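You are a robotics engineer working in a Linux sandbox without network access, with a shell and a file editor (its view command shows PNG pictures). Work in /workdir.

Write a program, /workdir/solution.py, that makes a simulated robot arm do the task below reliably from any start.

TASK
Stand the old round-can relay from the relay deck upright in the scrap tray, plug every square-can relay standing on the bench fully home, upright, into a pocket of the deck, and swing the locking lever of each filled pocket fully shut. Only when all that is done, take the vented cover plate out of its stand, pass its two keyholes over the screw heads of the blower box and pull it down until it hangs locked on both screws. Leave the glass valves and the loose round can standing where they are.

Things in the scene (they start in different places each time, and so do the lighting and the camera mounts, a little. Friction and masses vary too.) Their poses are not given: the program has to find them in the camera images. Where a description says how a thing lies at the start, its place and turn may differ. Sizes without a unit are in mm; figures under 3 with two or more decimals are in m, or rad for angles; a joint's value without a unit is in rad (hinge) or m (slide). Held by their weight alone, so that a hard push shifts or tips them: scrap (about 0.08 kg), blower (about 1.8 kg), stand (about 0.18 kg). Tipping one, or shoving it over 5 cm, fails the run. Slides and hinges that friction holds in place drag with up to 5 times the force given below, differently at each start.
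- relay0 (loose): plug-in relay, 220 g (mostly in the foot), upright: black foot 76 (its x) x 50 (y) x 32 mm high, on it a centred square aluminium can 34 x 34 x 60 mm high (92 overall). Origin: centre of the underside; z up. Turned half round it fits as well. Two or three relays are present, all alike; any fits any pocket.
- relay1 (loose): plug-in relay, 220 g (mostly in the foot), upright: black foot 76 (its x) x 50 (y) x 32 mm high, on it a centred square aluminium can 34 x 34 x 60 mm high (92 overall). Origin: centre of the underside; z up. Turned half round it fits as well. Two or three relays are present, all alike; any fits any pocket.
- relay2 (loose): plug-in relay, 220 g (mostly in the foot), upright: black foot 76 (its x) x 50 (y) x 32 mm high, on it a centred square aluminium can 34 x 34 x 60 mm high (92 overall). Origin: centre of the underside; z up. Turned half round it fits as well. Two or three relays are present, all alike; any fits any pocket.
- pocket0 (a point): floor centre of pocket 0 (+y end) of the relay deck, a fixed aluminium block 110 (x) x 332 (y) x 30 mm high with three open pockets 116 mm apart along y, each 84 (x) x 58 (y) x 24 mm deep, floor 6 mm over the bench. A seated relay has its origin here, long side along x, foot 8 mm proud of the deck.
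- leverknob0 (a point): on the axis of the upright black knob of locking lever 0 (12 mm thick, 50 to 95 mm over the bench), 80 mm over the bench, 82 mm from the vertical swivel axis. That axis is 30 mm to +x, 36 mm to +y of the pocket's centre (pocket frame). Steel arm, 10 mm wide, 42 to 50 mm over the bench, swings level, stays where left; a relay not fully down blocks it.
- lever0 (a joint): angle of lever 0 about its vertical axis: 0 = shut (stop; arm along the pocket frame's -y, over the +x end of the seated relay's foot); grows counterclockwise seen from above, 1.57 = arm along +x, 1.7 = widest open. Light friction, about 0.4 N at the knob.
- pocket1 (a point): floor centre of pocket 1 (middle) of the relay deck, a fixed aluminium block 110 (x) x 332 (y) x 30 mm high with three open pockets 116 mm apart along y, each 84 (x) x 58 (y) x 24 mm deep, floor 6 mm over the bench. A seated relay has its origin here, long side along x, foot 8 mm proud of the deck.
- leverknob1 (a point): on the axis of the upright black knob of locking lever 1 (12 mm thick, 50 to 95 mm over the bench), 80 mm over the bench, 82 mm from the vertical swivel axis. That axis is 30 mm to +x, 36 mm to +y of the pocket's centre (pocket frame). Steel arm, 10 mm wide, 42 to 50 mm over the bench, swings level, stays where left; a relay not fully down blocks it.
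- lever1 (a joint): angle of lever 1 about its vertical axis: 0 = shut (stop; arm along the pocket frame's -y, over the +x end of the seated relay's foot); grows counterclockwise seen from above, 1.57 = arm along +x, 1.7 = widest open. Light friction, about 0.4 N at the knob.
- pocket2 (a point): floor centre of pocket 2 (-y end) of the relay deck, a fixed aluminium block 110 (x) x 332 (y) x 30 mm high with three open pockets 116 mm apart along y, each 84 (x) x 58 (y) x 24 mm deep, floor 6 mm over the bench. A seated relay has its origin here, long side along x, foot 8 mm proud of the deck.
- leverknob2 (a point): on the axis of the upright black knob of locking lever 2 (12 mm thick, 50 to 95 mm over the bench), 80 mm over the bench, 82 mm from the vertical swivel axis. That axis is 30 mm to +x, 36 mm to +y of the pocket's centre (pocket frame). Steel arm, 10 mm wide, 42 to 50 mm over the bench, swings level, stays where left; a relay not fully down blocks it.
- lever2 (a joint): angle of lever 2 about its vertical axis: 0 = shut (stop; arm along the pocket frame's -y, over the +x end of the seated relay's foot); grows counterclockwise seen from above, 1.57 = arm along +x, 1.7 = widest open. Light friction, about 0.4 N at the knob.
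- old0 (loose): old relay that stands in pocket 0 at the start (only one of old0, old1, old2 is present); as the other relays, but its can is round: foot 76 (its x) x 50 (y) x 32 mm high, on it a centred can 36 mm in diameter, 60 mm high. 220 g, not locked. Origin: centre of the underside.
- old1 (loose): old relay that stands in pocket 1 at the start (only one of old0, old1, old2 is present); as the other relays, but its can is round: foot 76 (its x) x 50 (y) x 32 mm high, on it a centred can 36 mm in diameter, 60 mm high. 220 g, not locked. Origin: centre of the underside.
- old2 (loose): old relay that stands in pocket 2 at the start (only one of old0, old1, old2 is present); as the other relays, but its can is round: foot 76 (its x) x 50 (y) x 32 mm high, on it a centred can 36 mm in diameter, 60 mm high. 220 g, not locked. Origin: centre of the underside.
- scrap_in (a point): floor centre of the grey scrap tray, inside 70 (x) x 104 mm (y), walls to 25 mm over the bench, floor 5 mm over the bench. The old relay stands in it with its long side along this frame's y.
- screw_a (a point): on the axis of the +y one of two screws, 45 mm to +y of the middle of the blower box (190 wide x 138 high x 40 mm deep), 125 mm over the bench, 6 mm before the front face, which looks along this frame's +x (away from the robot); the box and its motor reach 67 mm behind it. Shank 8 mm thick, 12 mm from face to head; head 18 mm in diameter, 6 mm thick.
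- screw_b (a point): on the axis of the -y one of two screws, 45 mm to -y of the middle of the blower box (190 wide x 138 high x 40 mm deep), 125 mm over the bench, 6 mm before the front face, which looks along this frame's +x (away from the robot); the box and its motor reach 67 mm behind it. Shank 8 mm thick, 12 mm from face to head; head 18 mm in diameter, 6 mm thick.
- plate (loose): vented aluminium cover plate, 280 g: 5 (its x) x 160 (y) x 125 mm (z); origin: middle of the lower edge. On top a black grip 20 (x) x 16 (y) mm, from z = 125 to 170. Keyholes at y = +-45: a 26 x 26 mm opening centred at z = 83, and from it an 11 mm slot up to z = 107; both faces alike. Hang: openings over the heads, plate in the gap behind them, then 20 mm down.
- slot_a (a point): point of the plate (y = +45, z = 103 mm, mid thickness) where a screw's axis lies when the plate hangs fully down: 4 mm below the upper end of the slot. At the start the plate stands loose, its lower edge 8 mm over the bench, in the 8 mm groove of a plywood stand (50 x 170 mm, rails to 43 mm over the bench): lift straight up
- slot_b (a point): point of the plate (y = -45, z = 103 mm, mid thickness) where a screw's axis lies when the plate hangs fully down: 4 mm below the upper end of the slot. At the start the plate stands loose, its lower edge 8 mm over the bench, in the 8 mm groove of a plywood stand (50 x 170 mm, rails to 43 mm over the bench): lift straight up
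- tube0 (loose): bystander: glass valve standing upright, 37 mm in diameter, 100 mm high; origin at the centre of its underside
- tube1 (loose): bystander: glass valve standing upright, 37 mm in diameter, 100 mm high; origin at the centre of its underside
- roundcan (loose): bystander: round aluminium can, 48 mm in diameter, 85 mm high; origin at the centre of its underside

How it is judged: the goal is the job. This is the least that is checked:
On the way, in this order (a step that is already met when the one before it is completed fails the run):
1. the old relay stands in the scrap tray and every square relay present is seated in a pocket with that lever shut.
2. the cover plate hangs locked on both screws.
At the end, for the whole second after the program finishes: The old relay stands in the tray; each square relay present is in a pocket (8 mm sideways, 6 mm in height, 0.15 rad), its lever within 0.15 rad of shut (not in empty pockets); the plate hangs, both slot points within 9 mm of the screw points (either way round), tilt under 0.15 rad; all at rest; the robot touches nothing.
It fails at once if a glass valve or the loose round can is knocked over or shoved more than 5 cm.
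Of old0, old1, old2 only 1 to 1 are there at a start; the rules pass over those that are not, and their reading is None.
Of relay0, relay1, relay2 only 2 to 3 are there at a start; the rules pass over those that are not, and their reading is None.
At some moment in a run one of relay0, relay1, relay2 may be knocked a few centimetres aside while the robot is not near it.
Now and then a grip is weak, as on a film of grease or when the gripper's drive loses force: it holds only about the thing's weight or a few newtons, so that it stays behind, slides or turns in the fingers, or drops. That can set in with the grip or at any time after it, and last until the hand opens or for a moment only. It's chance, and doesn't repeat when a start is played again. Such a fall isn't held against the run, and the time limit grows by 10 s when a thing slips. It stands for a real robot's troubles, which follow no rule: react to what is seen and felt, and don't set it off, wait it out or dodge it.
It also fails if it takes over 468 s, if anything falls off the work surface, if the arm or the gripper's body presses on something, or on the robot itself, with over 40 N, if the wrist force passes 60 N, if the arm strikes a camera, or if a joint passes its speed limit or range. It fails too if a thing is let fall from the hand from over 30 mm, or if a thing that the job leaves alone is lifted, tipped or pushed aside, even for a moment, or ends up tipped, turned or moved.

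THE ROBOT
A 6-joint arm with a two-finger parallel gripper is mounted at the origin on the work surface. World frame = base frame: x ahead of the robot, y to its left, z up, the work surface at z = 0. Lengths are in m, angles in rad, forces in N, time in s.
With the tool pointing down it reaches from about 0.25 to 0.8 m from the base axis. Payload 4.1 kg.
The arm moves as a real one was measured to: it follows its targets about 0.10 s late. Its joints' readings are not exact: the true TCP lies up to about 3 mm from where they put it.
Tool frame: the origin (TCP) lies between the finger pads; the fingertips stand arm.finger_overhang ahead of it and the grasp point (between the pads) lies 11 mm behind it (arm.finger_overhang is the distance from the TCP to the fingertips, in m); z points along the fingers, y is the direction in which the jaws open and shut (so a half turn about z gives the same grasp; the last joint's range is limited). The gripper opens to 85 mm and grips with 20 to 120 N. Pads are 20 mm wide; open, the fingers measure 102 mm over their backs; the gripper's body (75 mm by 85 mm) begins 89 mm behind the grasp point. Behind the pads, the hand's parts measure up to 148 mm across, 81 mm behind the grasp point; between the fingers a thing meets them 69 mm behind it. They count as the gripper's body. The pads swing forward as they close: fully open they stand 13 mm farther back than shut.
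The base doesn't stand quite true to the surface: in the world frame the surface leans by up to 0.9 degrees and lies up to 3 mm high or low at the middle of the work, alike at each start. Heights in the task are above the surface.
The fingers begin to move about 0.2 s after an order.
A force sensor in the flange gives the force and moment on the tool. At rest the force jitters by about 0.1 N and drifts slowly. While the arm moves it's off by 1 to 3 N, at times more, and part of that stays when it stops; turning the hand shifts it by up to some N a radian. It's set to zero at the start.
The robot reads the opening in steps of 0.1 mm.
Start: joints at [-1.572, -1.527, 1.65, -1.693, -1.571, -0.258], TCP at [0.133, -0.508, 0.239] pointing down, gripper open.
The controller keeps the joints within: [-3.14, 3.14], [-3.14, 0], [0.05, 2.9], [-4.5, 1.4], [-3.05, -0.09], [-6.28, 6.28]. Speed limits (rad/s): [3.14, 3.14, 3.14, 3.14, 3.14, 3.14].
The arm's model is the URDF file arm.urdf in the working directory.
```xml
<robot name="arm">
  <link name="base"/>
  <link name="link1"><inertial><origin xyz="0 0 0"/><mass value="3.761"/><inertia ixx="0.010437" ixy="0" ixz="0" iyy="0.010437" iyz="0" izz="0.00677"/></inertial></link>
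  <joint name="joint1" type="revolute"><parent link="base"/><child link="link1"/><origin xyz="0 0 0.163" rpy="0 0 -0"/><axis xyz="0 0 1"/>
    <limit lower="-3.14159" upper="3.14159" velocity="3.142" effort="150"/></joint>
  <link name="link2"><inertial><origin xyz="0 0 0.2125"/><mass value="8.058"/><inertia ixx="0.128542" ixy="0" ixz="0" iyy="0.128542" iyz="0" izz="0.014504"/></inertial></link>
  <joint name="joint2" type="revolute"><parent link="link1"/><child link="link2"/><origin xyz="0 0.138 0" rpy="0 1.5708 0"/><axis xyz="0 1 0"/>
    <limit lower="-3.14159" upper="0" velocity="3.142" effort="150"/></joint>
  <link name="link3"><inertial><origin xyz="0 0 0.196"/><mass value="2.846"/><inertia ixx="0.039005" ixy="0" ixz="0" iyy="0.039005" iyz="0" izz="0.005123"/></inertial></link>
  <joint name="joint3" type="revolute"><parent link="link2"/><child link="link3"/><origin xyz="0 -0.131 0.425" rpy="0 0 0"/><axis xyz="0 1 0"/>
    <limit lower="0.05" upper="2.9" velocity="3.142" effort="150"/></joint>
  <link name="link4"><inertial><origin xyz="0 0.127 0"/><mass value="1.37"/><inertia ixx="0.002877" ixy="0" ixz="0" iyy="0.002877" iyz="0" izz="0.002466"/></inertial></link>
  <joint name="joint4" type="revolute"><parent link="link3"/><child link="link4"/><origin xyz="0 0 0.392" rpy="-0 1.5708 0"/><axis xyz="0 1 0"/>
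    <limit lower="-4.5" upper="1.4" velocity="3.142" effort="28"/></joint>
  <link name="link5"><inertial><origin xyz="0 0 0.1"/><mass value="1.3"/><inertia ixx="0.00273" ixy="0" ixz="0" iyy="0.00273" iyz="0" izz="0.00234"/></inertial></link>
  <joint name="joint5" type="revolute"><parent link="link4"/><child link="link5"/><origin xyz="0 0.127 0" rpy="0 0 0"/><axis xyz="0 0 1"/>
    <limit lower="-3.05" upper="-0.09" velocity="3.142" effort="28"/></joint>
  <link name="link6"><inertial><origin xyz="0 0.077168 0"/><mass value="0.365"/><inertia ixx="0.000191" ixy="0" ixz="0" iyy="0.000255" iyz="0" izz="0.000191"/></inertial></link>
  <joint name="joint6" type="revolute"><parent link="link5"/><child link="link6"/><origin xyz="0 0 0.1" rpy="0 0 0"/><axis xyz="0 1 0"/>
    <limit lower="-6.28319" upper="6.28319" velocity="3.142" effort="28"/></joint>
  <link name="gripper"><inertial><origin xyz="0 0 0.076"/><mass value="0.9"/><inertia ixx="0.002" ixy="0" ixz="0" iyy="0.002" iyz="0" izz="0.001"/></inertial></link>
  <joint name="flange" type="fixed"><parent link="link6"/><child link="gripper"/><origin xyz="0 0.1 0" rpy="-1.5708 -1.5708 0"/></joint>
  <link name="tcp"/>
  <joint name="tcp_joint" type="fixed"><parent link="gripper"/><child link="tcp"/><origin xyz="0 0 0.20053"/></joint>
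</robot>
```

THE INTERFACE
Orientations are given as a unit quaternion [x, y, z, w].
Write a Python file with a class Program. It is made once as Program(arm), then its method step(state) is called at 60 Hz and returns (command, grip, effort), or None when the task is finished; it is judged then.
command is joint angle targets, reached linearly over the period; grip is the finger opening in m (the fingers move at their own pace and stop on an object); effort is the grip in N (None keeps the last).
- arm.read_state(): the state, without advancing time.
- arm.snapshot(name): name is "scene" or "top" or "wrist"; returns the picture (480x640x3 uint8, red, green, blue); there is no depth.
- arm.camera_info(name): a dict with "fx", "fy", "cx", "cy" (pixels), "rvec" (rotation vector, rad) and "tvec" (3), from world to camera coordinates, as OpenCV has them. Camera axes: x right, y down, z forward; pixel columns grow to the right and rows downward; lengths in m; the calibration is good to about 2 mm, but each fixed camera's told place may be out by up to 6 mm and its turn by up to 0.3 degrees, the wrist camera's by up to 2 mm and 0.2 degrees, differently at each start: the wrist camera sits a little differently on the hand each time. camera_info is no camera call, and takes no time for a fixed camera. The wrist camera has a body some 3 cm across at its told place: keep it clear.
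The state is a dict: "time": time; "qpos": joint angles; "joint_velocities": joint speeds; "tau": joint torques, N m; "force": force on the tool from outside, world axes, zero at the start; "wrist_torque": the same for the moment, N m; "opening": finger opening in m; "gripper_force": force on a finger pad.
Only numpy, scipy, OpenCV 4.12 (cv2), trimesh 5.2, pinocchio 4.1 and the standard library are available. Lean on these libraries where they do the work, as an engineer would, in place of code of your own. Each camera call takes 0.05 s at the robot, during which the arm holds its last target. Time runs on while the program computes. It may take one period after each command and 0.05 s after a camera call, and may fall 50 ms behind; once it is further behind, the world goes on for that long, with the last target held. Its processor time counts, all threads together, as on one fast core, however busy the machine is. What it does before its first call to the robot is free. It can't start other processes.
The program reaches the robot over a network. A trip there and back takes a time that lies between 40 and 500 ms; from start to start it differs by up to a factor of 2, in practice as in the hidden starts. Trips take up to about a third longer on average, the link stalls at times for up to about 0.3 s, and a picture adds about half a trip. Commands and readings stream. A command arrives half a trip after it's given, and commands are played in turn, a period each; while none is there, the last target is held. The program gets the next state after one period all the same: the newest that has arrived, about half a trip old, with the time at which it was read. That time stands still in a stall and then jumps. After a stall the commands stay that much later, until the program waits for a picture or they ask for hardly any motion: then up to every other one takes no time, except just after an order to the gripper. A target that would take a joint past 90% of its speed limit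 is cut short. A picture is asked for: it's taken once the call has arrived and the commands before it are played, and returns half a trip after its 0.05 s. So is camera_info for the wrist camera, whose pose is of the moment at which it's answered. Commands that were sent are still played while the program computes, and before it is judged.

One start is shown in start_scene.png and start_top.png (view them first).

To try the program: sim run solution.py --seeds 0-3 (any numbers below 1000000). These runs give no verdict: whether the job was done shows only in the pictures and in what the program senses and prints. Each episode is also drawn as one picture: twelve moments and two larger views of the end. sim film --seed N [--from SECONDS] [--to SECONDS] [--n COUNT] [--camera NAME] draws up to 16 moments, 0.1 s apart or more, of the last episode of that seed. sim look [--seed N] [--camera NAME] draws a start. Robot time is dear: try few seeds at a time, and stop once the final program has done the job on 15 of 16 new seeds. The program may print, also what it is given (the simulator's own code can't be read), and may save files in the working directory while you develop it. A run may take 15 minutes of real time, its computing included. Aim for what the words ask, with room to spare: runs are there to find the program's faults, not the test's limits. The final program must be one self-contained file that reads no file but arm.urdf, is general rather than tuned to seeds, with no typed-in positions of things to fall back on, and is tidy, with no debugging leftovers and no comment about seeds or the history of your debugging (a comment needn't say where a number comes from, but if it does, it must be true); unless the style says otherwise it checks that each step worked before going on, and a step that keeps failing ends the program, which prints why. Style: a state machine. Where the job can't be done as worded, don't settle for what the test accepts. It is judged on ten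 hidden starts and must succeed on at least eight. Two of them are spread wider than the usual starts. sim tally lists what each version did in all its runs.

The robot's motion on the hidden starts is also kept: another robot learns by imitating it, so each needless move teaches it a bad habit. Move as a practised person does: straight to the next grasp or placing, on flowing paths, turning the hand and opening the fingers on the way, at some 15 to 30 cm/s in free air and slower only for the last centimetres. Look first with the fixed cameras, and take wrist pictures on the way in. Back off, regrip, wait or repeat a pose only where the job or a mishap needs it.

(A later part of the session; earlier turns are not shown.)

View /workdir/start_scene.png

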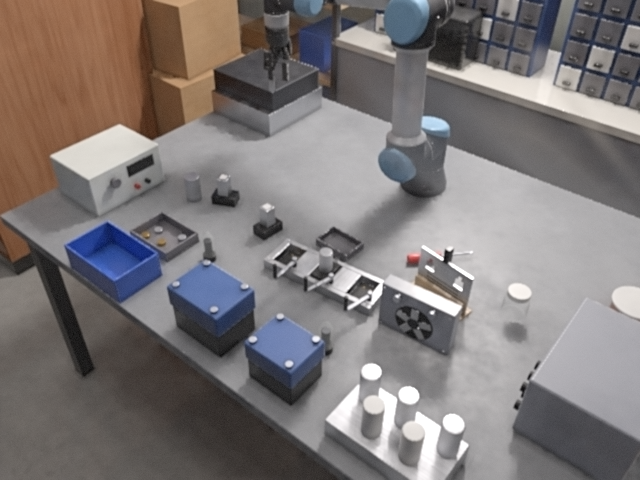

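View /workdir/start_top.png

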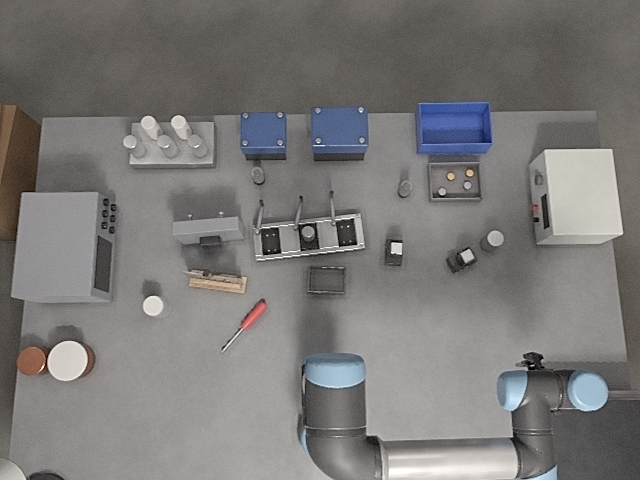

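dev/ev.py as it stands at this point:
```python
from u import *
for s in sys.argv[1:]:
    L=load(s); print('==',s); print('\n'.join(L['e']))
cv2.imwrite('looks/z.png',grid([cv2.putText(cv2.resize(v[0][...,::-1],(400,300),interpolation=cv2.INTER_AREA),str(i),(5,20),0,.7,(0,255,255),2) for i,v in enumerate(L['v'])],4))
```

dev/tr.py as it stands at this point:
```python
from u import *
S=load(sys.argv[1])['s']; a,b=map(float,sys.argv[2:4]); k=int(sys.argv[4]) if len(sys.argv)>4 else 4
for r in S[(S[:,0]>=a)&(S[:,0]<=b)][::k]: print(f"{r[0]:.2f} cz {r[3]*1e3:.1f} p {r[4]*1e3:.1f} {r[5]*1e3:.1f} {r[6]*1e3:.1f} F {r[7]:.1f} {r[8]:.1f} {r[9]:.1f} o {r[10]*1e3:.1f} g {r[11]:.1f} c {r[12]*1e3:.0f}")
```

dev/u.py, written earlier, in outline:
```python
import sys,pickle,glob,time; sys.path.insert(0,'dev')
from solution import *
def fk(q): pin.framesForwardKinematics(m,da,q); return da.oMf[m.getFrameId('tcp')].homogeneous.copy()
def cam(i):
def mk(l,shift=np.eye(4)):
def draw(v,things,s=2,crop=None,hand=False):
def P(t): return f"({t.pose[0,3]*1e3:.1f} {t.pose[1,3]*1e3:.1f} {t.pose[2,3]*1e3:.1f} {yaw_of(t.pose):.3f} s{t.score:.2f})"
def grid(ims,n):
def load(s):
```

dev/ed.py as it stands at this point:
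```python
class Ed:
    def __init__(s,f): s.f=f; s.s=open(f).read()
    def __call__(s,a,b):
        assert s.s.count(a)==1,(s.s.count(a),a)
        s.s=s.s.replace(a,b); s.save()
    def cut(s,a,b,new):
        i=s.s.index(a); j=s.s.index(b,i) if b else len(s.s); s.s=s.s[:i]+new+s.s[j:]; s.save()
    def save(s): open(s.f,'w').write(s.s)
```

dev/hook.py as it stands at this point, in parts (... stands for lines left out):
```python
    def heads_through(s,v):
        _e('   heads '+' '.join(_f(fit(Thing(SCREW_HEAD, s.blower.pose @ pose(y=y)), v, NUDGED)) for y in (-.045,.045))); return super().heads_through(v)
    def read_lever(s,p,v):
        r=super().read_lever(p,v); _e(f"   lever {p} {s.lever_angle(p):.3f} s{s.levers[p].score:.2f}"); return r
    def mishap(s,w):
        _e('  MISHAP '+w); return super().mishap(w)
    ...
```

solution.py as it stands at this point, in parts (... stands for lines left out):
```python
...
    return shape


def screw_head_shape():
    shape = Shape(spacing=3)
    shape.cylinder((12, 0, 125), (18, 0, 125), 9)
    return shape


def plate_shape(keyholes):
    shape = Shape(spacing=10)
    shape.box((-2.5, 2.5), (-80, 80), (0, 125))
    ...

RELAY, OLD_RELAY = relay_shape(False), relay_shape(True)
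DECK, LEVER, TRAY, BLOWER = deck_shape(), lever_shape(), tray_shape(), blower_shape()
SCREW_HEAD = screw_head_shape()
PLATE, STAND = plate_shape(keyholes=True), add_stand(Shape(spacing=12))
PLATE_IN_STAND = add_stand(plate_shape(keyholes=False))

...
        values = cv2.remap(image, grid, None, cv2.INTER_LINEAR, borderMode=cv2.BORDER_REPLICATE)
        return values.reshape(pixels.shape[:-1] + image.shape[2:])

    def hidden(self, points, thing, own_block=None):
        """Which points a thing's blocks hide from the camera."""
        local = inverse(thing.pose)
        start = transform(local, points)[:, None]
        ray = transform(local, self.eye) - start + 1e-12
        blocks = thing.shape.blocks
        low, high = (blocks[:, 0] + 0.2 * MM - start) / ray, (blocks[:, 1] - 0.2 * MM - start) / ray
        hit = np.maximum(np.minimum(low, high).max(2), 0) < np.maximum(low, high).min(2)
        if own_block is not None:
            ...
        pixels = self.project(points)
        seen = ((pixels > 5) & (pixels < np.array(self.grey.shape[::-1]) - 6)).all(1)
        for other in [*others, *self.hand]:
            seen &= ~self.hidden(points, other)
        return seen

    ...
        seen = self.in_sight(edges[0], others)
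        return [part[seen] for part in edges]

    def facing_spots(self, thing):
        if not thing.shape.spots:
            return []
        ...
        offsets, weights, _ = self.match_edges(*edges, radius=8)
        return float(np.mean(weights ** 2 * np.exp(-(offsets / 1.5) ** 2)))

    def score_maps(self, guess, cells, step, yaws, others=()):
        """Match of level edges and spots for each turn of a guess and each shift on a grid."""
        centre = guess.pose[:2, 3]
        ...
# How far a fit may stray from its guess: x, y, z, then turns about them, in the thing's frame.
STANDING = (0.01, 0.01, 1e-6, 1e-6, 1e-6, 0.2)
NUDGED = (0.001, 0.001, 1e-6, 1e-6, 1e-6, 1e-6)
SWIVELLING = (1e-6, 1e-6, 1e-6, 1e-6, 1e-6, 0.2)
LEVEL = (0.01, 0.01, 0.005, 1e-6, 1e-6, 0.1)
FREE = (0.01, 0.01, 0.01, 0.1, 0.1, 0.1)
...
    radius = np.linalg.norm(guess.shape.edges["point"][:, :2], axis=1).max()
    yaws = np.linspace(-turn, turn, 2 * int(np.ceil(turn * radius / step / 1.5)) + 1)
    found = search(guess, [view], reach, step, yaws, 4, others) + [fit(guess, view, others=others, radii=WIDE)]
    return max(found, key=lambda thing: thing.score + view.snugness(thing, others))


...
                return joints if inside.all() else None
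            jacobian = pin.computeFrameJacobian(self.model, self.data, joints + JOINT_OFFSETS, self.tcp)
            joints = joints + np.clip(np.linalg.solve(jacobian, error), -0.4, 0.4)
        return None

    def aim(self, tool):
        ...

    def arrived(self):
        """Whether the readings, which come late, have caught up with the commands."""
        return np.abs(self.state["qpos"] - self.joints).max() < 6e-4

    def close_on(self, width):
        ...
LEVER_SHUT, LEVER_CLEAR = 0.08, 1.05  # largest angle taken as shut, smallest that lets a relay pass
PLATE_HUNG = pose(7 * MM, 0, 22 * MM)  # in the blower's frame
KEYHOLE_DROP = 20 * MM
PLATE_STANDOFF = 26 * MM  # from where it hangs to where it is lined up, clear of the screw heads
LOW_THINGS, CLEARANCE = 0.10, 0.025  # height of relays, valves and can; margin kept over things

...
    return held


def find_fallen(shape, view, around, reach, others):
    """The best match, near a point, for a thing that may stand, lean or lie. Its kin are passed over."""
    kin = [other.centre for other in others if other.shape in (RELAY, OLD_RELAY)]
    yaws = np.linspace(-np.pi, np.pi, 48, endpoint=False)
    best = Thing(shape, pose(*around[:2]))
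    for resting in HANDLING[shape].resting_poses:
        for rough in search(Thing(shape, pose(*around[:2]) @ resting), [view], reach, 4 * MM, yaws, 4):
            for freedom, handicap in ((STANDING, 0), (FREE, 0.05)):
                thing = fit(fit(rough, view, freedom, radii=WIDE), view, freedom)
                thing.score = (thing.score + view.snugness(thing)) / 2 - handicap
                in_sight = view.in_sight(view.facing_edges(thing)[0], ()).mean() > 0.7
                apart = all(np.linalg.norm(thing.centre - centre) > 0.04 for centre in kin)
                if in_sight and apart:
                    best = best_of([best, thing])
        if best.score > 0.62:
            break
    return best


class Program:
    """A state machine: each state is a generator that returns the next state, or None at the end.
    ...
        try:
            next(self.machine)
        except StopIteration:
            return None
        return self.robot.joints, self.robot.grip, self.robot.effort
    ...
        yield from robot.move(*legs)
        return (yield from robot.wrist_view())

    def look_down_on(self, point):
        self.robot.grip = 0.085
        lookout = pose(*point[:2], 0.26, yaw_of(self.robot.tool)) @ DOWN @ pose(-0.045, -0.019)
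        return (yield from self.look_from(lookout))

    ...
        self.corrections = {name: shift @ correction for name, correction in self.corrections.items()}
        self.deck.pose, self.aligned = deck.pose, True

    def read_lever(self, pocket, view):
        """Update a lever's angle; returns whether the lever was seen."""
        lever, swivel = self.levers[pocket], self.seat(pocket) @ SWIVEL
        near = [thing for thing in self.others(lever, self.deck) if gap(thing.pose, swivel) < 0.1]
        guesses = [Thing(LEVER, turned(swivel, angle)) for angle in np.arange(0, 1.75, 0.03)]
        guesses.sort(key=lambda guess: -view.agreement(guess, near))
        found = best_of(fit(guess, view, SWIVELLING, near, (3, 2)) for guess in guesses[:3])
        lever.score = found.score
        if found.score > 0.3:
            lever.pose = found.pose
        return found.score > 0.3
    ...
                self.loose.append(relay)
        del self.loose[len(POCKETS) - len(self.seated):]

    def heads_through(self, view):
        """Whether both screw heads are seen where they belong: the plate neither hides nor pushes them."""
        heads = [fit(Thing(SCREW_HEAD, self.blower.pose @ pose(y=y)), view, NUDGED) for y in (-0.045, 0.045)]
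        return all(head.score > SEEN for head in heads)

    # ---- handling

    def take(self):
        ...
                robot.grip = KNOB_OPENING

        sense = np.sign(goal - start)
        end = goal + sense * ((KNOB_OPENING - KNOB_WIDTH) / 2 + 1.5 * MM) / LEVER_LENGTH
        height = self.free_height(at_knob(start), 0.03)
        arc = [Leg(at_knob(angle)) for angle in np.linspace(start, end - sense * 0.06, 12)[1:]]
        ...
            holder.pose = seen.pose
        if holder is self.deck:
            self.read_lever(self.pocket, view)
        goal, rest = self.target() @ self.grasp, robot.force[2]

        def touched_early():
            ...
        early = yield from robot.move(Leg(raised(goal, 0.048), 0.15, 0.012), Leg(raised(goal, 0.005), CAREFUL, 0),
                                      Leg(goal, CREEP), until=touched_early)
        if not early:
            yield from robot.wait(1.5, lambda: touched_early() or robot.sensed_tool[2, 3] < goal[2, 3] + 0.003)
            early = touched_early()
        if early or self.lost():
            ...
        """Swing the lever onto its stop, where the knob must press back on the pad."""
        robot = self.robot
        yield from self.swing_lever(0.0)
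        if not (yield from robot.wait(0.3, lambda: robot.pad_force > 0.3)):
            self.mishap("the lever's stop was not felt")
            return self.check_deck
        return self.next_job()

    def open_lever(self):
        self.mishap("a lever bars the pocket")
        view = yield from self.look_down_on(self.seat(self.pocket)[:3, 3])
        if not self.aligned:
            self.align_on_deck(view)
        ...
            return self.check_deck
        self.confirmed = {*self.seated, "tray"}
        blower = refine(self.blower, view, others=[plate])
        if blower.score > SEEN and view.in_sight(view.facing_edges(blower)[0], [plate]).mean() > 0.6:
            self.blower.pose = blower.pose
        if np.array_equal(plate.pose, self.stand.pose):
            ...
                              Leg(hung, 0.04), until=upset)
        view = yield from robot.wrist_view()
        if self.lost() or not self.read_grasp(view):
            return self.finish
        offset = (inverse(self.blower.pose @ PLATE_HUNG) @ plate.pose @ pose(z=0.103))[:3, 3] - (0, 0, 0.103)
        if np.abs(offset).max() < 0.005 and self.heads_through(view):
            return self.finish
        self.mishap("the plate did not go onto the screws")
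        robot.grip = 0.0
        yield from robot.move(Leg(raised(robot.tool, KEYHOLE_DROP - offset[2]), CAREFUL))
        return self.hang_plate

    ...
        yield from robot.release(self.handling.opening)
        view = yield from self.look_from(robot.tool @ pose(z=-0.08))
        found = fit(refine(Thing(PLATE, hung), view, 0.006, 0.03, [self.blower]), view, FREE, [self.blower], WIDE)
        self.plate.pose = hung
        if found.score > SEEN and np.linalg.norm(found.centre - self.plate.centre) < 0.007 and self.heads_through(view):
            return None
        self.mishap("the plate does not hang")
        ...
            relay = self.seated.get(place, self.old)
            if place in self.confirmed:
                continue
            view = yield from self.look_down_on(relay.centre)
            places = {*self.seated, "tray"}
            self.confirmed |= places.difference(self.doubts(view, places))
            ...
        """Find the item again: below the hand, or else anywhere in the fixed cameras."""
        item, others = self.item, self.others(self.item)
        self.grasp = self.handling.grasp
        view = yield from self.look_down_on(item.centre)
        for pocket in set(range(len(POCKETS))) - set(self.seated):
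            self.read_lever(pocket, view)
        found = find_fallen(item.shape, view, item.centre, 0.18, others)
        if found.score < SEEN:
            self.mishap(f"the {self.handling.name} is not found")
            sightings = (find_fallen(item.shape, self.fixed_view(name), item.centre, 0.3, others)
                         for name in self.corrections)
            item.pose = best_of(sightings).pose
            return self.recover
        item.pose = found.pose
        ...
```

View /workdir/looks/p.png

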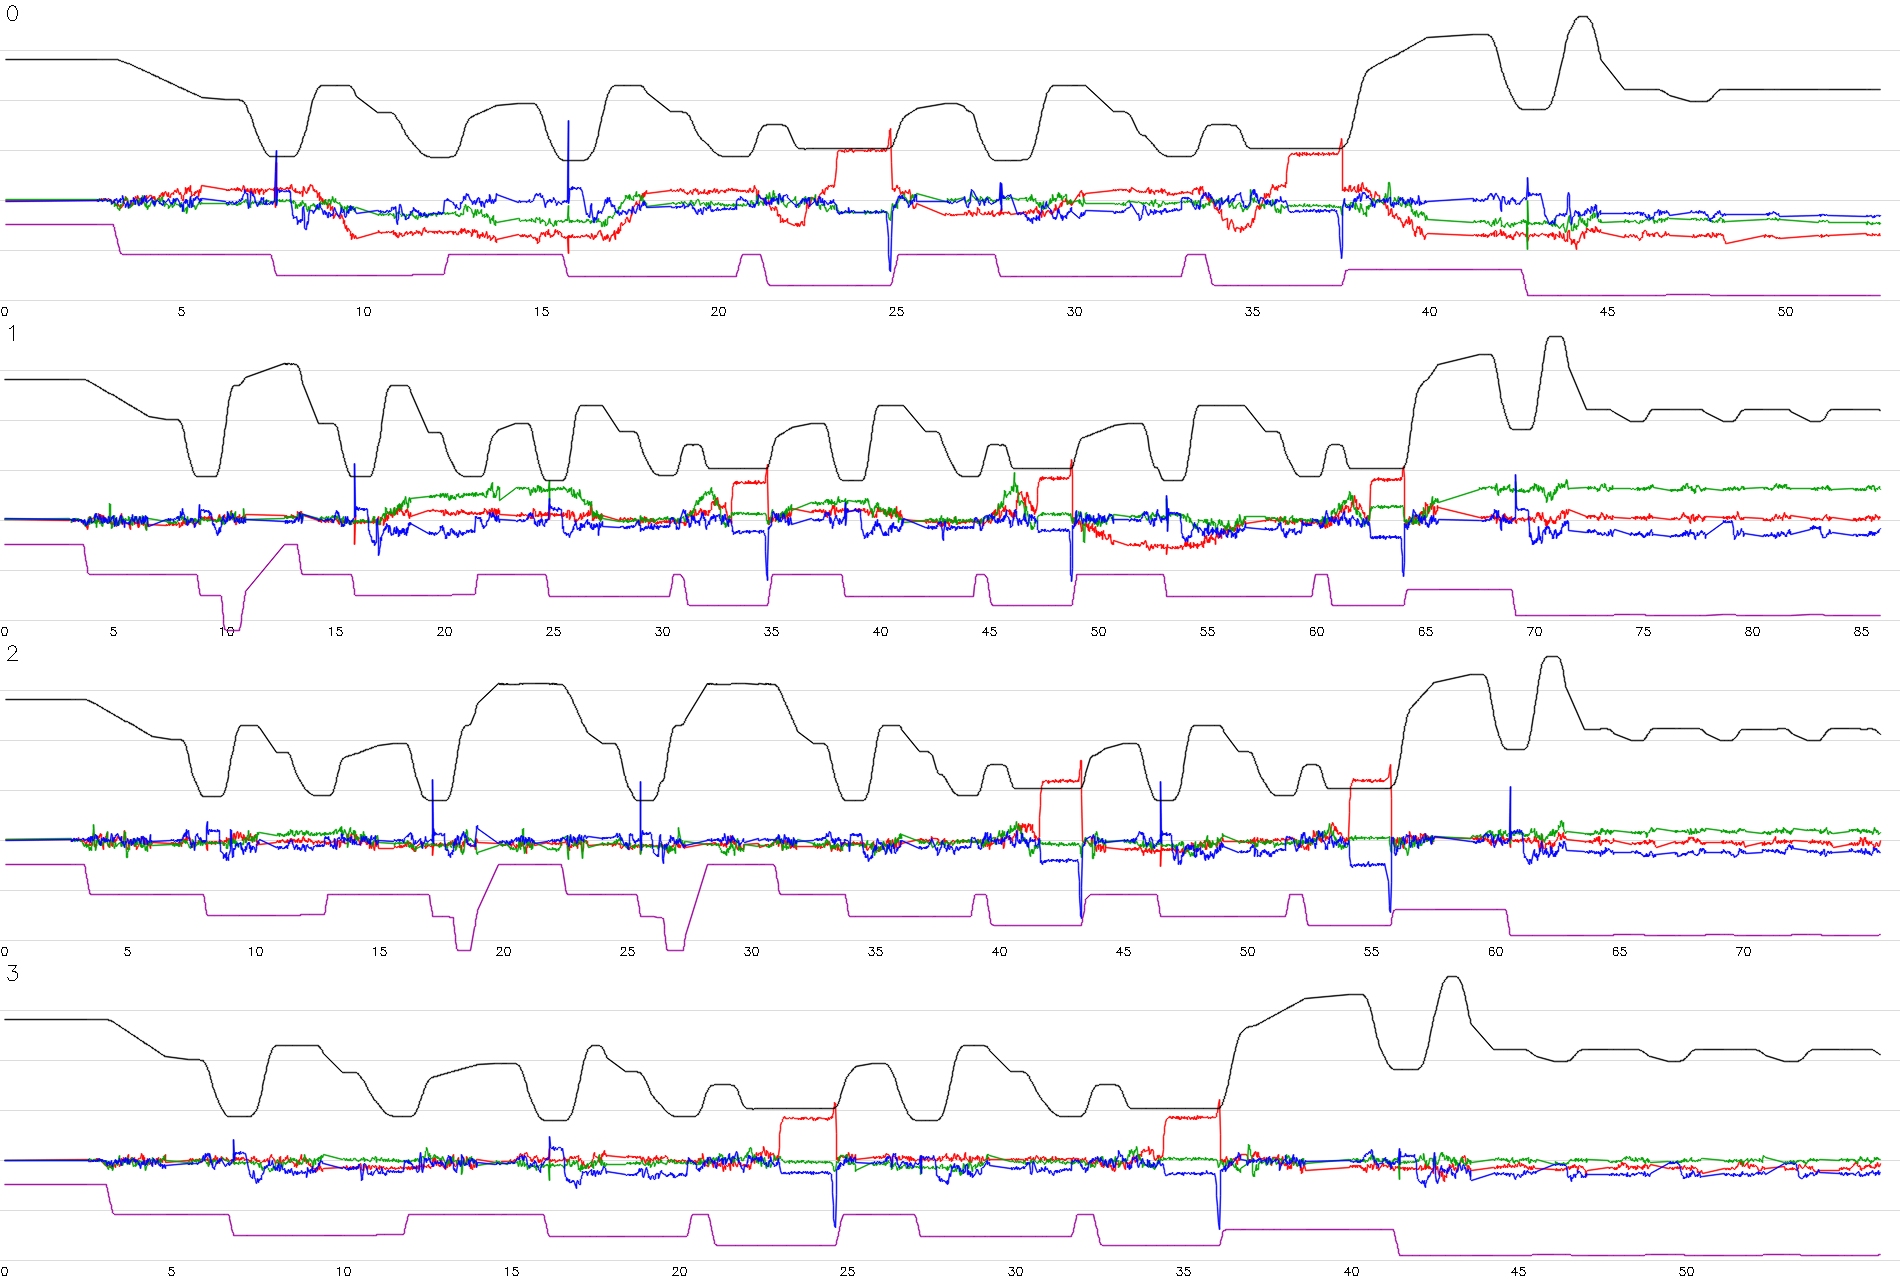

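```bash
cd /workdir; python3 dev/ev.py 2 3 | grep -A14 "pick_plate\|hang_plate" | grep -v "RELAY\|lever" | head -60; python3 dev/tr.py 1 29.6 30.4 6; python3 - <<'E'
import sys; sys.path.insert(0,'dev')
from u import *
ims=[]
for s,ks in ((0,(8,10)),(1,(12,17)),(2,(-9,-1)),(3,(-9,-1))):
    L=load(s)
    ims+=[L['v'][ks[0]][0][:360,:,::-1],cv2.resize(L['v'][ks[1]][0][200:380,90:500,::-1],None,fx=2,fy=2,interpolation=cv2.INTER_CUBIC)]
cv2.imwrite('looks/z.png',grid(ims,2))
E
```

View /workdir/looks/z.png

```text
55.52 pick_plate
  view 14 t=58.48 lag 0.01
  view 15 t=58.48 fixed
   refine BLOWER(531.6 415.6 -0.0 r-0.000 p-0.000 y0.121 s0.56) moved 4.3 snug 0.60
   refine PLATE_IN_STAND(389.8 307.9 8.0 r-0.000 p0.000 y-0.367 s0.78) moved 3.3 snug 0.71
60.98 hang_plate
  view 16 t=63.76 lag 0.35
   inhand PLATE(0.6 -0.5 -0.4 r-0.000 p0.000 y-0.003 s0.76)
   refine BLOWER(533.3 414.7 -0.0 r-0.000 p-0.000 y0.125 s0.27) moved 1.9 snug 0.43
   refine BLOWER(532.1 414.5 -0.0 r-0.000 p-0.000 y0.107 s0.39) moved 1.3 snug 0.42
  view 17 t=65.72 lag 0.33
   inhand PLATE(-0.1 -0.2 -0.4 r-0.000 p-0.000 y-0.001 s0.62)
   heads SCREW_HEAD(537.2 370.2 -0.0 r-0.000 p0.000 y0.107 s0.33) SCREW_HEAD(527.1 459.2 -0.0 r-0.000 p-0.000 y0.107 s0.36)
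  MISHAP the plate did not go onto the screws
  view 18 t=67.37 lag 0.37
   inhand PLATE(0.1 0.2 0.3 r-0.000 p0.000 y0.000 s0.76)
   refine BLOWER(532.0 414.4 -0.0 r0.000 p-0.000 y0.114 s0.36) moved 0.1 snug 0.44
   refine BLOWER(532.9 414.6 -0.0 r0.000 p0.000 y0.129 s0.33) moved 0.9 snug 0.51
  view 19 t=69.40 lag 0.33
   inhand PLATE(0.3 0.0 0.6 r0.000 p0.000 y-0.002 s0.63)
--
35.76 pick_plate
  view 8 t=39.39 lag 0.05
  view 9 t=39.39 fixed
   refine BLOWER(581.8 326.1 0.0 r0.000 p0.000 y-0.072 s0.72) moved 3.8 snug 0.58
   refine PLATE_IN_STAND(456.8 369.8 8.0 r-0.000 p0.000 y-0.064 s0.77) moved 3.4 snug 0.70
41.81 hang_plate
  view 10 t=44.37 lag 0.33
   inhand PLATE(0.1 -0.5 0.1 r-0.000 p0.000 y-0.002 s0.76)
   refine BLOWER(582.1 325.3 0.0 r0.000 p0.000 y-0.068 s0.34) moved 0.9 snug 0.52
   refine BLOWER(582.1 325.3 0.0 r0.000 p0.000 y-0.067 s0.34) moved 0.0 snug 0.54
  view 11 t=46.27 lag 0.11
   inhand PLATE(0.5 0.2 1.1 r0.000 p0.000 y-0.001 s0.62)
   heads SCREW_HEAD(577.8 280.1 0.0 r0.000 p0.000 y-0.067 s0.33) SCREW_HEAD(584.8 370.1 0.0 r0.000 p0.000 y-0.067 s0.34)
  MISHAP the plate did not go onto the screws
  view 12 t=47.77 lag 0.37
   inhand PLATE(-0.5 -0.2 -1.2 r-0.000 p0.000 y0.001 s0.75)
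   refine BLOWER(582.2 325.5 0.0 r0.000 p0.000 y-0.065 s0.34) moved 0.2 snug 0.54
   refine BLOWER(582.3 325.4 0.0 r0.000 p0.000 y-0.065 s0.33) moved 0.1 snug 0.54
  view 13 t=49.62 lag 0.16
   inhand PLATE(0.4 0.2 1.0 r0.000 p0.000 y-0.002 s0.64)
29.61 cz 74.9 p 565.0 -22.6 103.2 F 0.2 -0.2 -1.3 o 33.1 g 20.6 c 34
29.75 cz 74.9 p 565.0 -22.7 93.2 F -0.3 -0.1 -1.2 o 33.7 g 6.7 c 34
29.85 cz 74.9 p 565.0 -22.7 86.2 F 0.3 -0.1 -1.4 o 33.7 g 6.7 c 34
29.89 cz 74.9 p 565.0 -22.6 83.5 F 0.3 -0.1 -1.5 o 33.7 g 6.7 c 34
29.99 cz 74.9 p 565.0 -22.6 78.9 F -0.2 0.3 -1.6 o 33.7 g 6.7 c 34
30.15 cz 74.9 p 565.0 -22.6 75.3 F -0.8 0.0 -1.1 o 33.7 g 6.7 c 56
30.23 cz 74.9 p 565.0 -22.6 74.8 F -0.4 0.4 -1.4 o 33.7 g 6.7 c 56
30.33 cz 74.9 p 565.0 -22.6 74.8 F -0.7 0.2 -1.3 o 33.7 g 6.7 c 56
```

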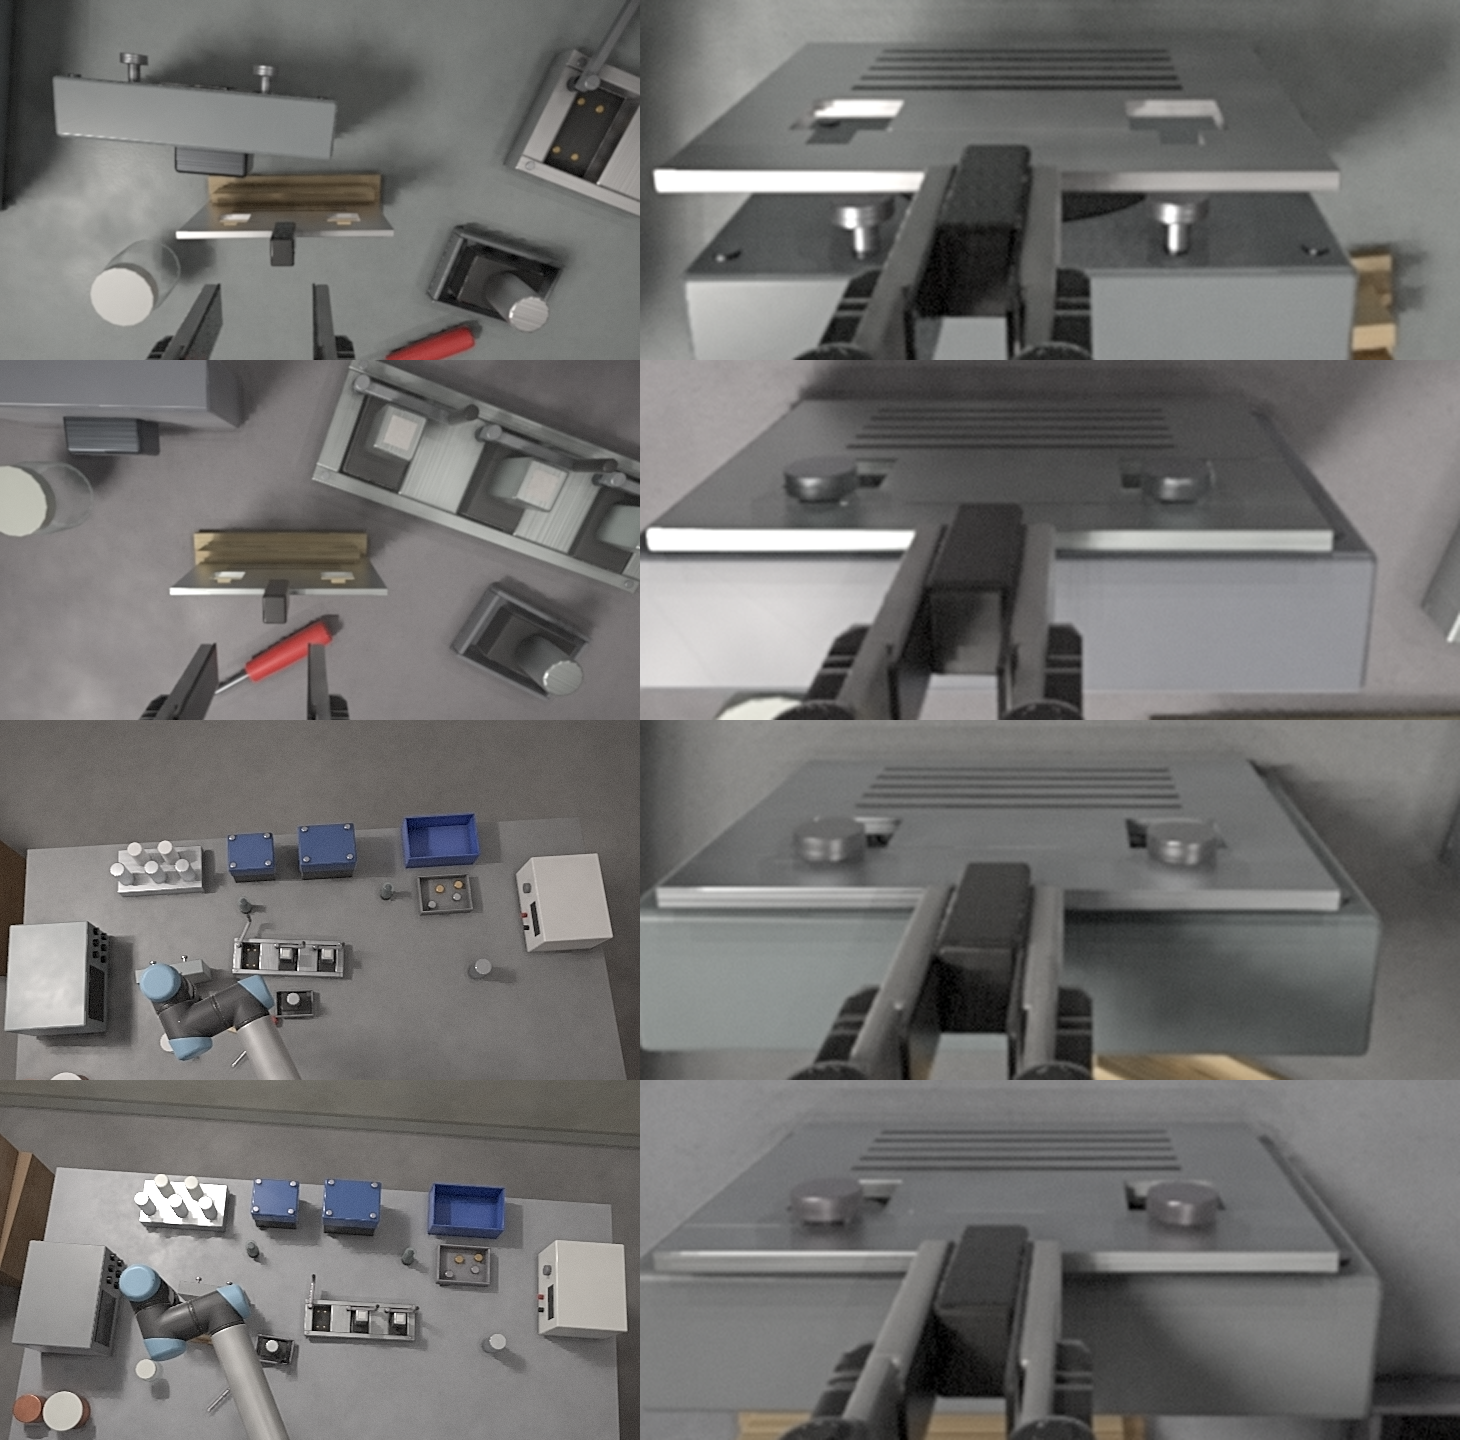

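```bash
cd /workdir; python3 - <<'E'
import sys; sys.path.insert(0,'dev')
from ed import Ed
R=Ed('solution.py')
R('''    def hidden(self, points, thing, own_block=None):
        """Which points a thing's blocks hide from the camera."""''','''    def hidden(self, points, thing, own_block=None, margin=-0.2 * MM):
        """Which points a thing's blocks, grown by a margin, hide from the camera."""''')
R("(blocks[:, 0] + 0.2 * MM - start) / ray, (blocks[:, 1] - 0.2 * MM - start) / ray","(blocks[:, 0] - margin - start) / ray, (blocks[:, 1] + margin - start) / ray")
R("~self.hidden(points, other)","~self.hidden(points, other, margin=0 if other in self.hand else MM)")
R("    def facing_spots(",'''    def share_in_sight(self, thing, others=()):
        return self.in_sight(self.facing_edges(thing)[0], others).mean()

    def facing_spots(''')
R("    def score_maps(",'''    def quality(self, thing, others=()):
        return (self.agreement(thing, others) + self.snugness(thing, others)) / 2

    def score_maps(''')
R("    return max(found, key=lambda thing: thing.score + view.snugness(thing, others))","""    return max(found, key=lambda thing: view.quality(thing, others) * np.sqrt(view.share_in_sight(thing, others))
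               - 0.05 * (gap(thing.pose, guess.pose) / reach) ** 2)""")
R("return np.abs(self.state[\"qpos\"] - self.joints).max() < 6e-4","return np.linalg.norm((self.sensed_tool - self.tool)[:3, 3]) < 3 * MM")
R("touched_early() or robot.sensed_tool[2, 3] < goal[2, 3] + 0.003","touched_early() or robot.arrived()")
R("goal, rest = self.target() @ self.grasp, robot.force[2]","goal, rest = raised(self.target(), -MM) @ self.grasp, robot.force[2]")
R("PLATE_STANDOFF = 26","PLATE_STANDOFF = 33")
R("if blower.score > SEEN and view.in_sight(view.facing_edges(blower)[0], [plate]).mean() > 0.6:","if view.quality(blower, [plate]) > 0.38 and view.share_in_sight(blower, [plate]) > 0.3:")
R("""        near = [thing for thing in self.others(lever, self.deck) if gap(thing.pose, swivel) < 0.1]
""","""        if view.share_in_sight(lever) < 0.7:
            return False
        near = [thing for thing in self.others(lever, self.deck) if gap(thing.pose, swivel) < 0.1]
""")
R("        lever.score = found.score\n","")
R("/ 2 + 1.5 * MM)","/ 2 + 1.2 * MM)")
R("""        if not (yield from robot.wait(0.3, lambda: robot.pad_force > 0.3)):
""","""        felt = yield from robot.wait(0.5, lambda: robot.pad_force > 1.5)
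        robot.grip = KNOB_OPENING + 0.01
        yield from robot.wait(0.1)
        if not felt:
""")
R("self.mishap(\"the lever's stop was not felt\")\n","self.mishap(\"the lever's stop was not felt\")\n")
R.cut("    def heads_through","    # ---- handling",'''    def hangs(self, view):
        """Whether the plate is down in the gap behind the screw heads.

        Had a head missed its keyhole, the box would be seen a head's length farther from the plate.
        """
        boxes = [fit(Thing(BLOWER, self.blower.pose @ pose(x=-back)), view, others=[self.plate], radii=WIDE)
                 for back in np.arange(0, 0.025, 0.004)]
        box = max(boxes, key=lambda box: view.quality(box, [self.plate]) - 5 * gap(box.pose, self.blower.pose))
        slots = transform(inverse(box.pose) @ self.plate.pose, [(0, -0.045, 0.103), (0, 0.045, 0.103)])
        return np.abs(np.abs(slots) - (0.006, 0.045, 0.125)).max() < 0.006

''')
R.cut("def screw_head_shape","def plate_shape(","");R("SCREW_HEAD = screw_head_shape()\n","");R.cut("NUDGED =","SWIVELLING =","")
R.cut("        offset = (inverse(self.blower.pose @ PLATE_HUNG)","            return self.finish\n        self.mishap","        if self.hangs(view):\n")
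R("Leg(raised(robot.tool, KEYHOLE_DROP - offset[2]), CAREFUL)","Leg(at_height(robot.tool, (before_screws(0) @ self.grasp)[2, 3]), CAREFUL)")
R.cut("        self.plate.pose = hung\n","            return None","        self.plate.pose = found.pose\n        if found.score > 0.35 and self.hangs(view):\n")
R.cut("def find_fallen","class Program",'''def find_fallen(shape, view, around, reach, others):
    """The best match, near a point, for a thing that may stand, lean or lie. Other relays are passed over."""
    relays = [other.centre for other in others if other.shape in (RELAY, OLD_RELAY)]
    yaws = np.linspace(-np.pi, np.pi, 48, endpoint=False)
    best = Thing(shape, pose(*around[:2]))
    for resting in HANDLING[shape].resting_poses:
        for rough in search(Thing(shape, pose(*around[:2]) @ resting), [view], reach, 4 * MM, yaws, 4):
            for freedom, handicap in ((STANDING, 0), (FREE, 0.05)):
                thing = fit(fit(rough, view, freedom, others, WIDE), view, freedom, others)
                thing.score = view.quality(thing, others) - handicap
                apart = all(np.linalg.norm(thing.centre - centre) > 0.04 for centre in relays)
                if apart and view.share_in_sight(thing, others) > 0.6:
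                    best = best_of([best, thing])
        if best.score > 0.6:
            break
    return best


''')
R("""        found = find_fallen(item.shape, view, item.centre, 0.18, others)
""","""        found = find_fallen(item.shape, view, item.centre, 0.18, others)
        for pocket in empty if item is not self.plate else ():
            inside = fit(Thing(item.shape, self.seat(pocket)), view, others=others, radii=WIDE)
            if view.share_in_sight(inside, others) > 0.5:
                found = best_of([found, Thing(item.shape, self.seat(pocket), view.quality(inside, others) + 0.08)])
""")
R("""        for pocket in set(range(len(POCKETS))) - set(self.seated):
            self.read_lever""","""        empty = set(range(len(POCKETS))) - set(self.seated)
        for pocket in empty:
            self.read_lever""")
R("def look_down_on(self, point):","def look_down_on(self, thing):")
R("pose(*point[:2], 0.26, yaw_of","pose(*thing.centre[:2], 0.3 if thing is self.plate else 0.24, yaw_of")
R("self.look_down_on(self.seat(self.pocket)[:3, 3])","self.look_down_on(self.levers[self.pocket])");R("look_down_on(relay.centre)","look_down_on(relay)");R("look_down_on(item.centre)","look_down_on(item)")
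H=Ed('dev/hook.py')
H.cut("    def heads_through","    def read_lever","")
H("s{s.levers[p].score:.2f}","{r}")
E
cat > dev/t5.py <<'E'
from u import *
import types
rng=np.random.default_rng(0)
for s,k,b in ((0,10,(538.5,429,.15)),(1,14,(488.5,434,.42)),(2,16,(533,414.6,.117)),(3,10,(582,325.4,-.07))):
    L=load(s); v=vw(L,k); G=HANDLING[PLATE].grasp; o=[see_in_hand(v,PLATE,G)]; B=pose(b[0]*MM,b[1]*MM,0,b[2]); out=[]
    for d in rng.uniform(-.008,.008,(8,3)):
        r=refine(refine(Thing(BLOWER,B@pose(d[0],d[1],0,d[2]*6)),v,others=o),v,.006,.03,o); e=inverse(B)@r.pose; out.append(np.r_[e[:2,3]*1e3,yaw_of(e)*100,v.snugness(r,o)])
    print(np.array(out).T)
    for j in range(k,len(L['v'])):
        v=vw(L,j)
        if not v.hand: continue
        p=see_in_hand(v,PLATE,G); bp=at_height(p.pose@inverse(PLATE_HUNG),0)
        if j>k+3: break
        bs=[fit(Thing(BLOWER,bp@pose(x=-x)),v,others=[p],radii=WIDE) for x in np.arange(0,.025,.004)]
        print(' ',j,(inverse(B)@p.pose)[:3,3]*1e3,Program.hangs(types.SimpleNamespace(blower=Thing(BLOWER,bp),plate=p),v),[(round((inverse(bp)@x.pose)[0,3]*1e3),round(v.quality(x,[p]),2)) for x in bs])
E
python3 dev/t5.py
```

```text
[[-0.76 -0.77 -0.76 -0.76 -0.76 -0.76 -0.76 -0.76]
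 [-0.42 -0.41 -0.42 -0.42 -0.42 -0.42 -0.42 -0.42]
 [ 0.18  0.16  0.18  0.17  0.18  0.17  0.19  0.19]
 [ 0.45  0.45  0.45  0.45  0.45  0.45  0.46  0.46]]
  10 [38.61  1.29 42.04] False [(-2, 0.2), (-7, 0.41), (-8, 0.1), (-9, 0.05), (-17, 0.3), (-18, 0.08), (-24, 0.16)]
  11 [31.28  2.19 21.89] False [(0, 0.25), (-5, 0.23), (-9, 0.16), (-10, 0.28), (-15, 0.17), (-21, 0.25), (-25, 0.49)]
  12 [57.17  2.11 41.37] False [(-2, 0.2), (-6, 0.4), (-12, 0.34), (-10, 0.36), (-14, 0.08), (-18, 0.1), (-23, 0.11)]
[[ 0.34  0.23  0.25  0.25  0.25  0.25  0.24  0.33]
 [-0.57 -0.55 -0.55 -0.55 -0.55 -0.55 -0.55 -0.57]
 [ 0.36  0.16  0.19  0.21  0.19  0.19  0.2   0.36]
 [ 0.51  0.51  0.5   0.5   0.5   0.5   0.52  0.51]]
  14 [38.58 -1.03 41.57] False [(-2, 0.19), (-7, 0.43), (-7, 0.43), (-8, 0.08), (-16, 0.36), (-19, 0.22), (-24, 0.19)]
  15 [31.19 -0.08 21.72] False [(0, 0.22), (-3, 0.21), (-9, 0.26), (-8, 0.28), (-15, 0.14), (-20, 0.26), (-24, 0.5)]
  16 [57.34 -0.29 41.71] False [(-2, 0.21), (-7, 0.41), (-11, 0.31), (-9, 0.29), (-13, 0.03), (-20, 0.06), (-24, 0.04)]
  17 [ 7.69 -0.24 22.94] True [(-1, 0.56), (-2, 0.45), (-7, 0.3), (-7, 0.31), (-13, 0.12), (-17, 0.14), (-23, 0.12)]
[[-0.38 -0.39 -0.38 -0.38 -0.38 -0.39 -0.38  0.47]
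 [-0.51 -0.5  -0.51 -0.51 -0.51 -0.5  -0.51 -0.34]
 [-0.26 -0.25 -0.26 -0.26 -0.26 -0.25 -0.25  0.85]
 [ 0.49  0.49  0.49  0.47  0.49  0.49  0.49  0.49]]
  16 [32.1   0.76 41.26] False [(-1, 0.22), (-6, 0.37), (-7, 0.38), (-8, 0.25), (-16, 0.39), (-24, 0.42), (-25, 0.42)]
  17 [ 5.72 -0.33 21.32] True [(0, 0.58), (-3, 0.35), (-5, 0.36), (-13, 0.17), (-14, 0.16), (-17, 0.16), (-21, 0.11)]
  18 [32.01 -0.17 42.  ] False [(-1, 0.19), (-7, 0.41), (-10, 0.24), (-8, 0.22), (-16, 0.29), (-21, 0.17), (-25, 0.47)]
  19 [ 6.96  0.06 22.36] True [(-1, 0.53), (-1, 0.48), (-5, 0.31), (-11, 0.15), (-14, 0.17), (-17, 0.19), (-22, 0.12)]
[[ 0.07  0.07  0.08  0.05  0.06  0.06  0.09  0.1 ]
 [-0.55 -0.54 -0.52 -0.55 -0.53 -0.53 -0.52 -0.5 ]
 [ 0.32  0.32  0.32  0.29  0.32  0.33  0.35  0.39]
 [ 0.56  0.56  0.55  0.55  0.56  0.54  0.55  0.57]]
  10 [32.64  0.04 41.77] False [(-2, 0.22), (-5, 0.33), (-9, 0.13), (-6, 0.34), (-15, 0.14), (-20, 0.13), (-26, 0.49)]
  11 [ 7.43  0.06 23.03] True [(-1, 0.45), (-2, 0.5), (-7, 0.31), (-13, 0.14), (-14, 0.11), (-17, 0.13), (-23, 0.12)]
  12 [32.34 -0.3  40.44] False [(-1, 0.27), (-5, 0.31), (-6, 0.41), (-6, 0.41), (-16, 0.25), (-23, 0.31), (-25, 0.5)]
  13 [ 7.58  0.23 23.  ] True [(-1, 0.5), (-2, 0.52), (-5, 0.35), (-9, 0.23), (-14, 0.12), (-17, 0.09), (-22, 0.12)]
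```

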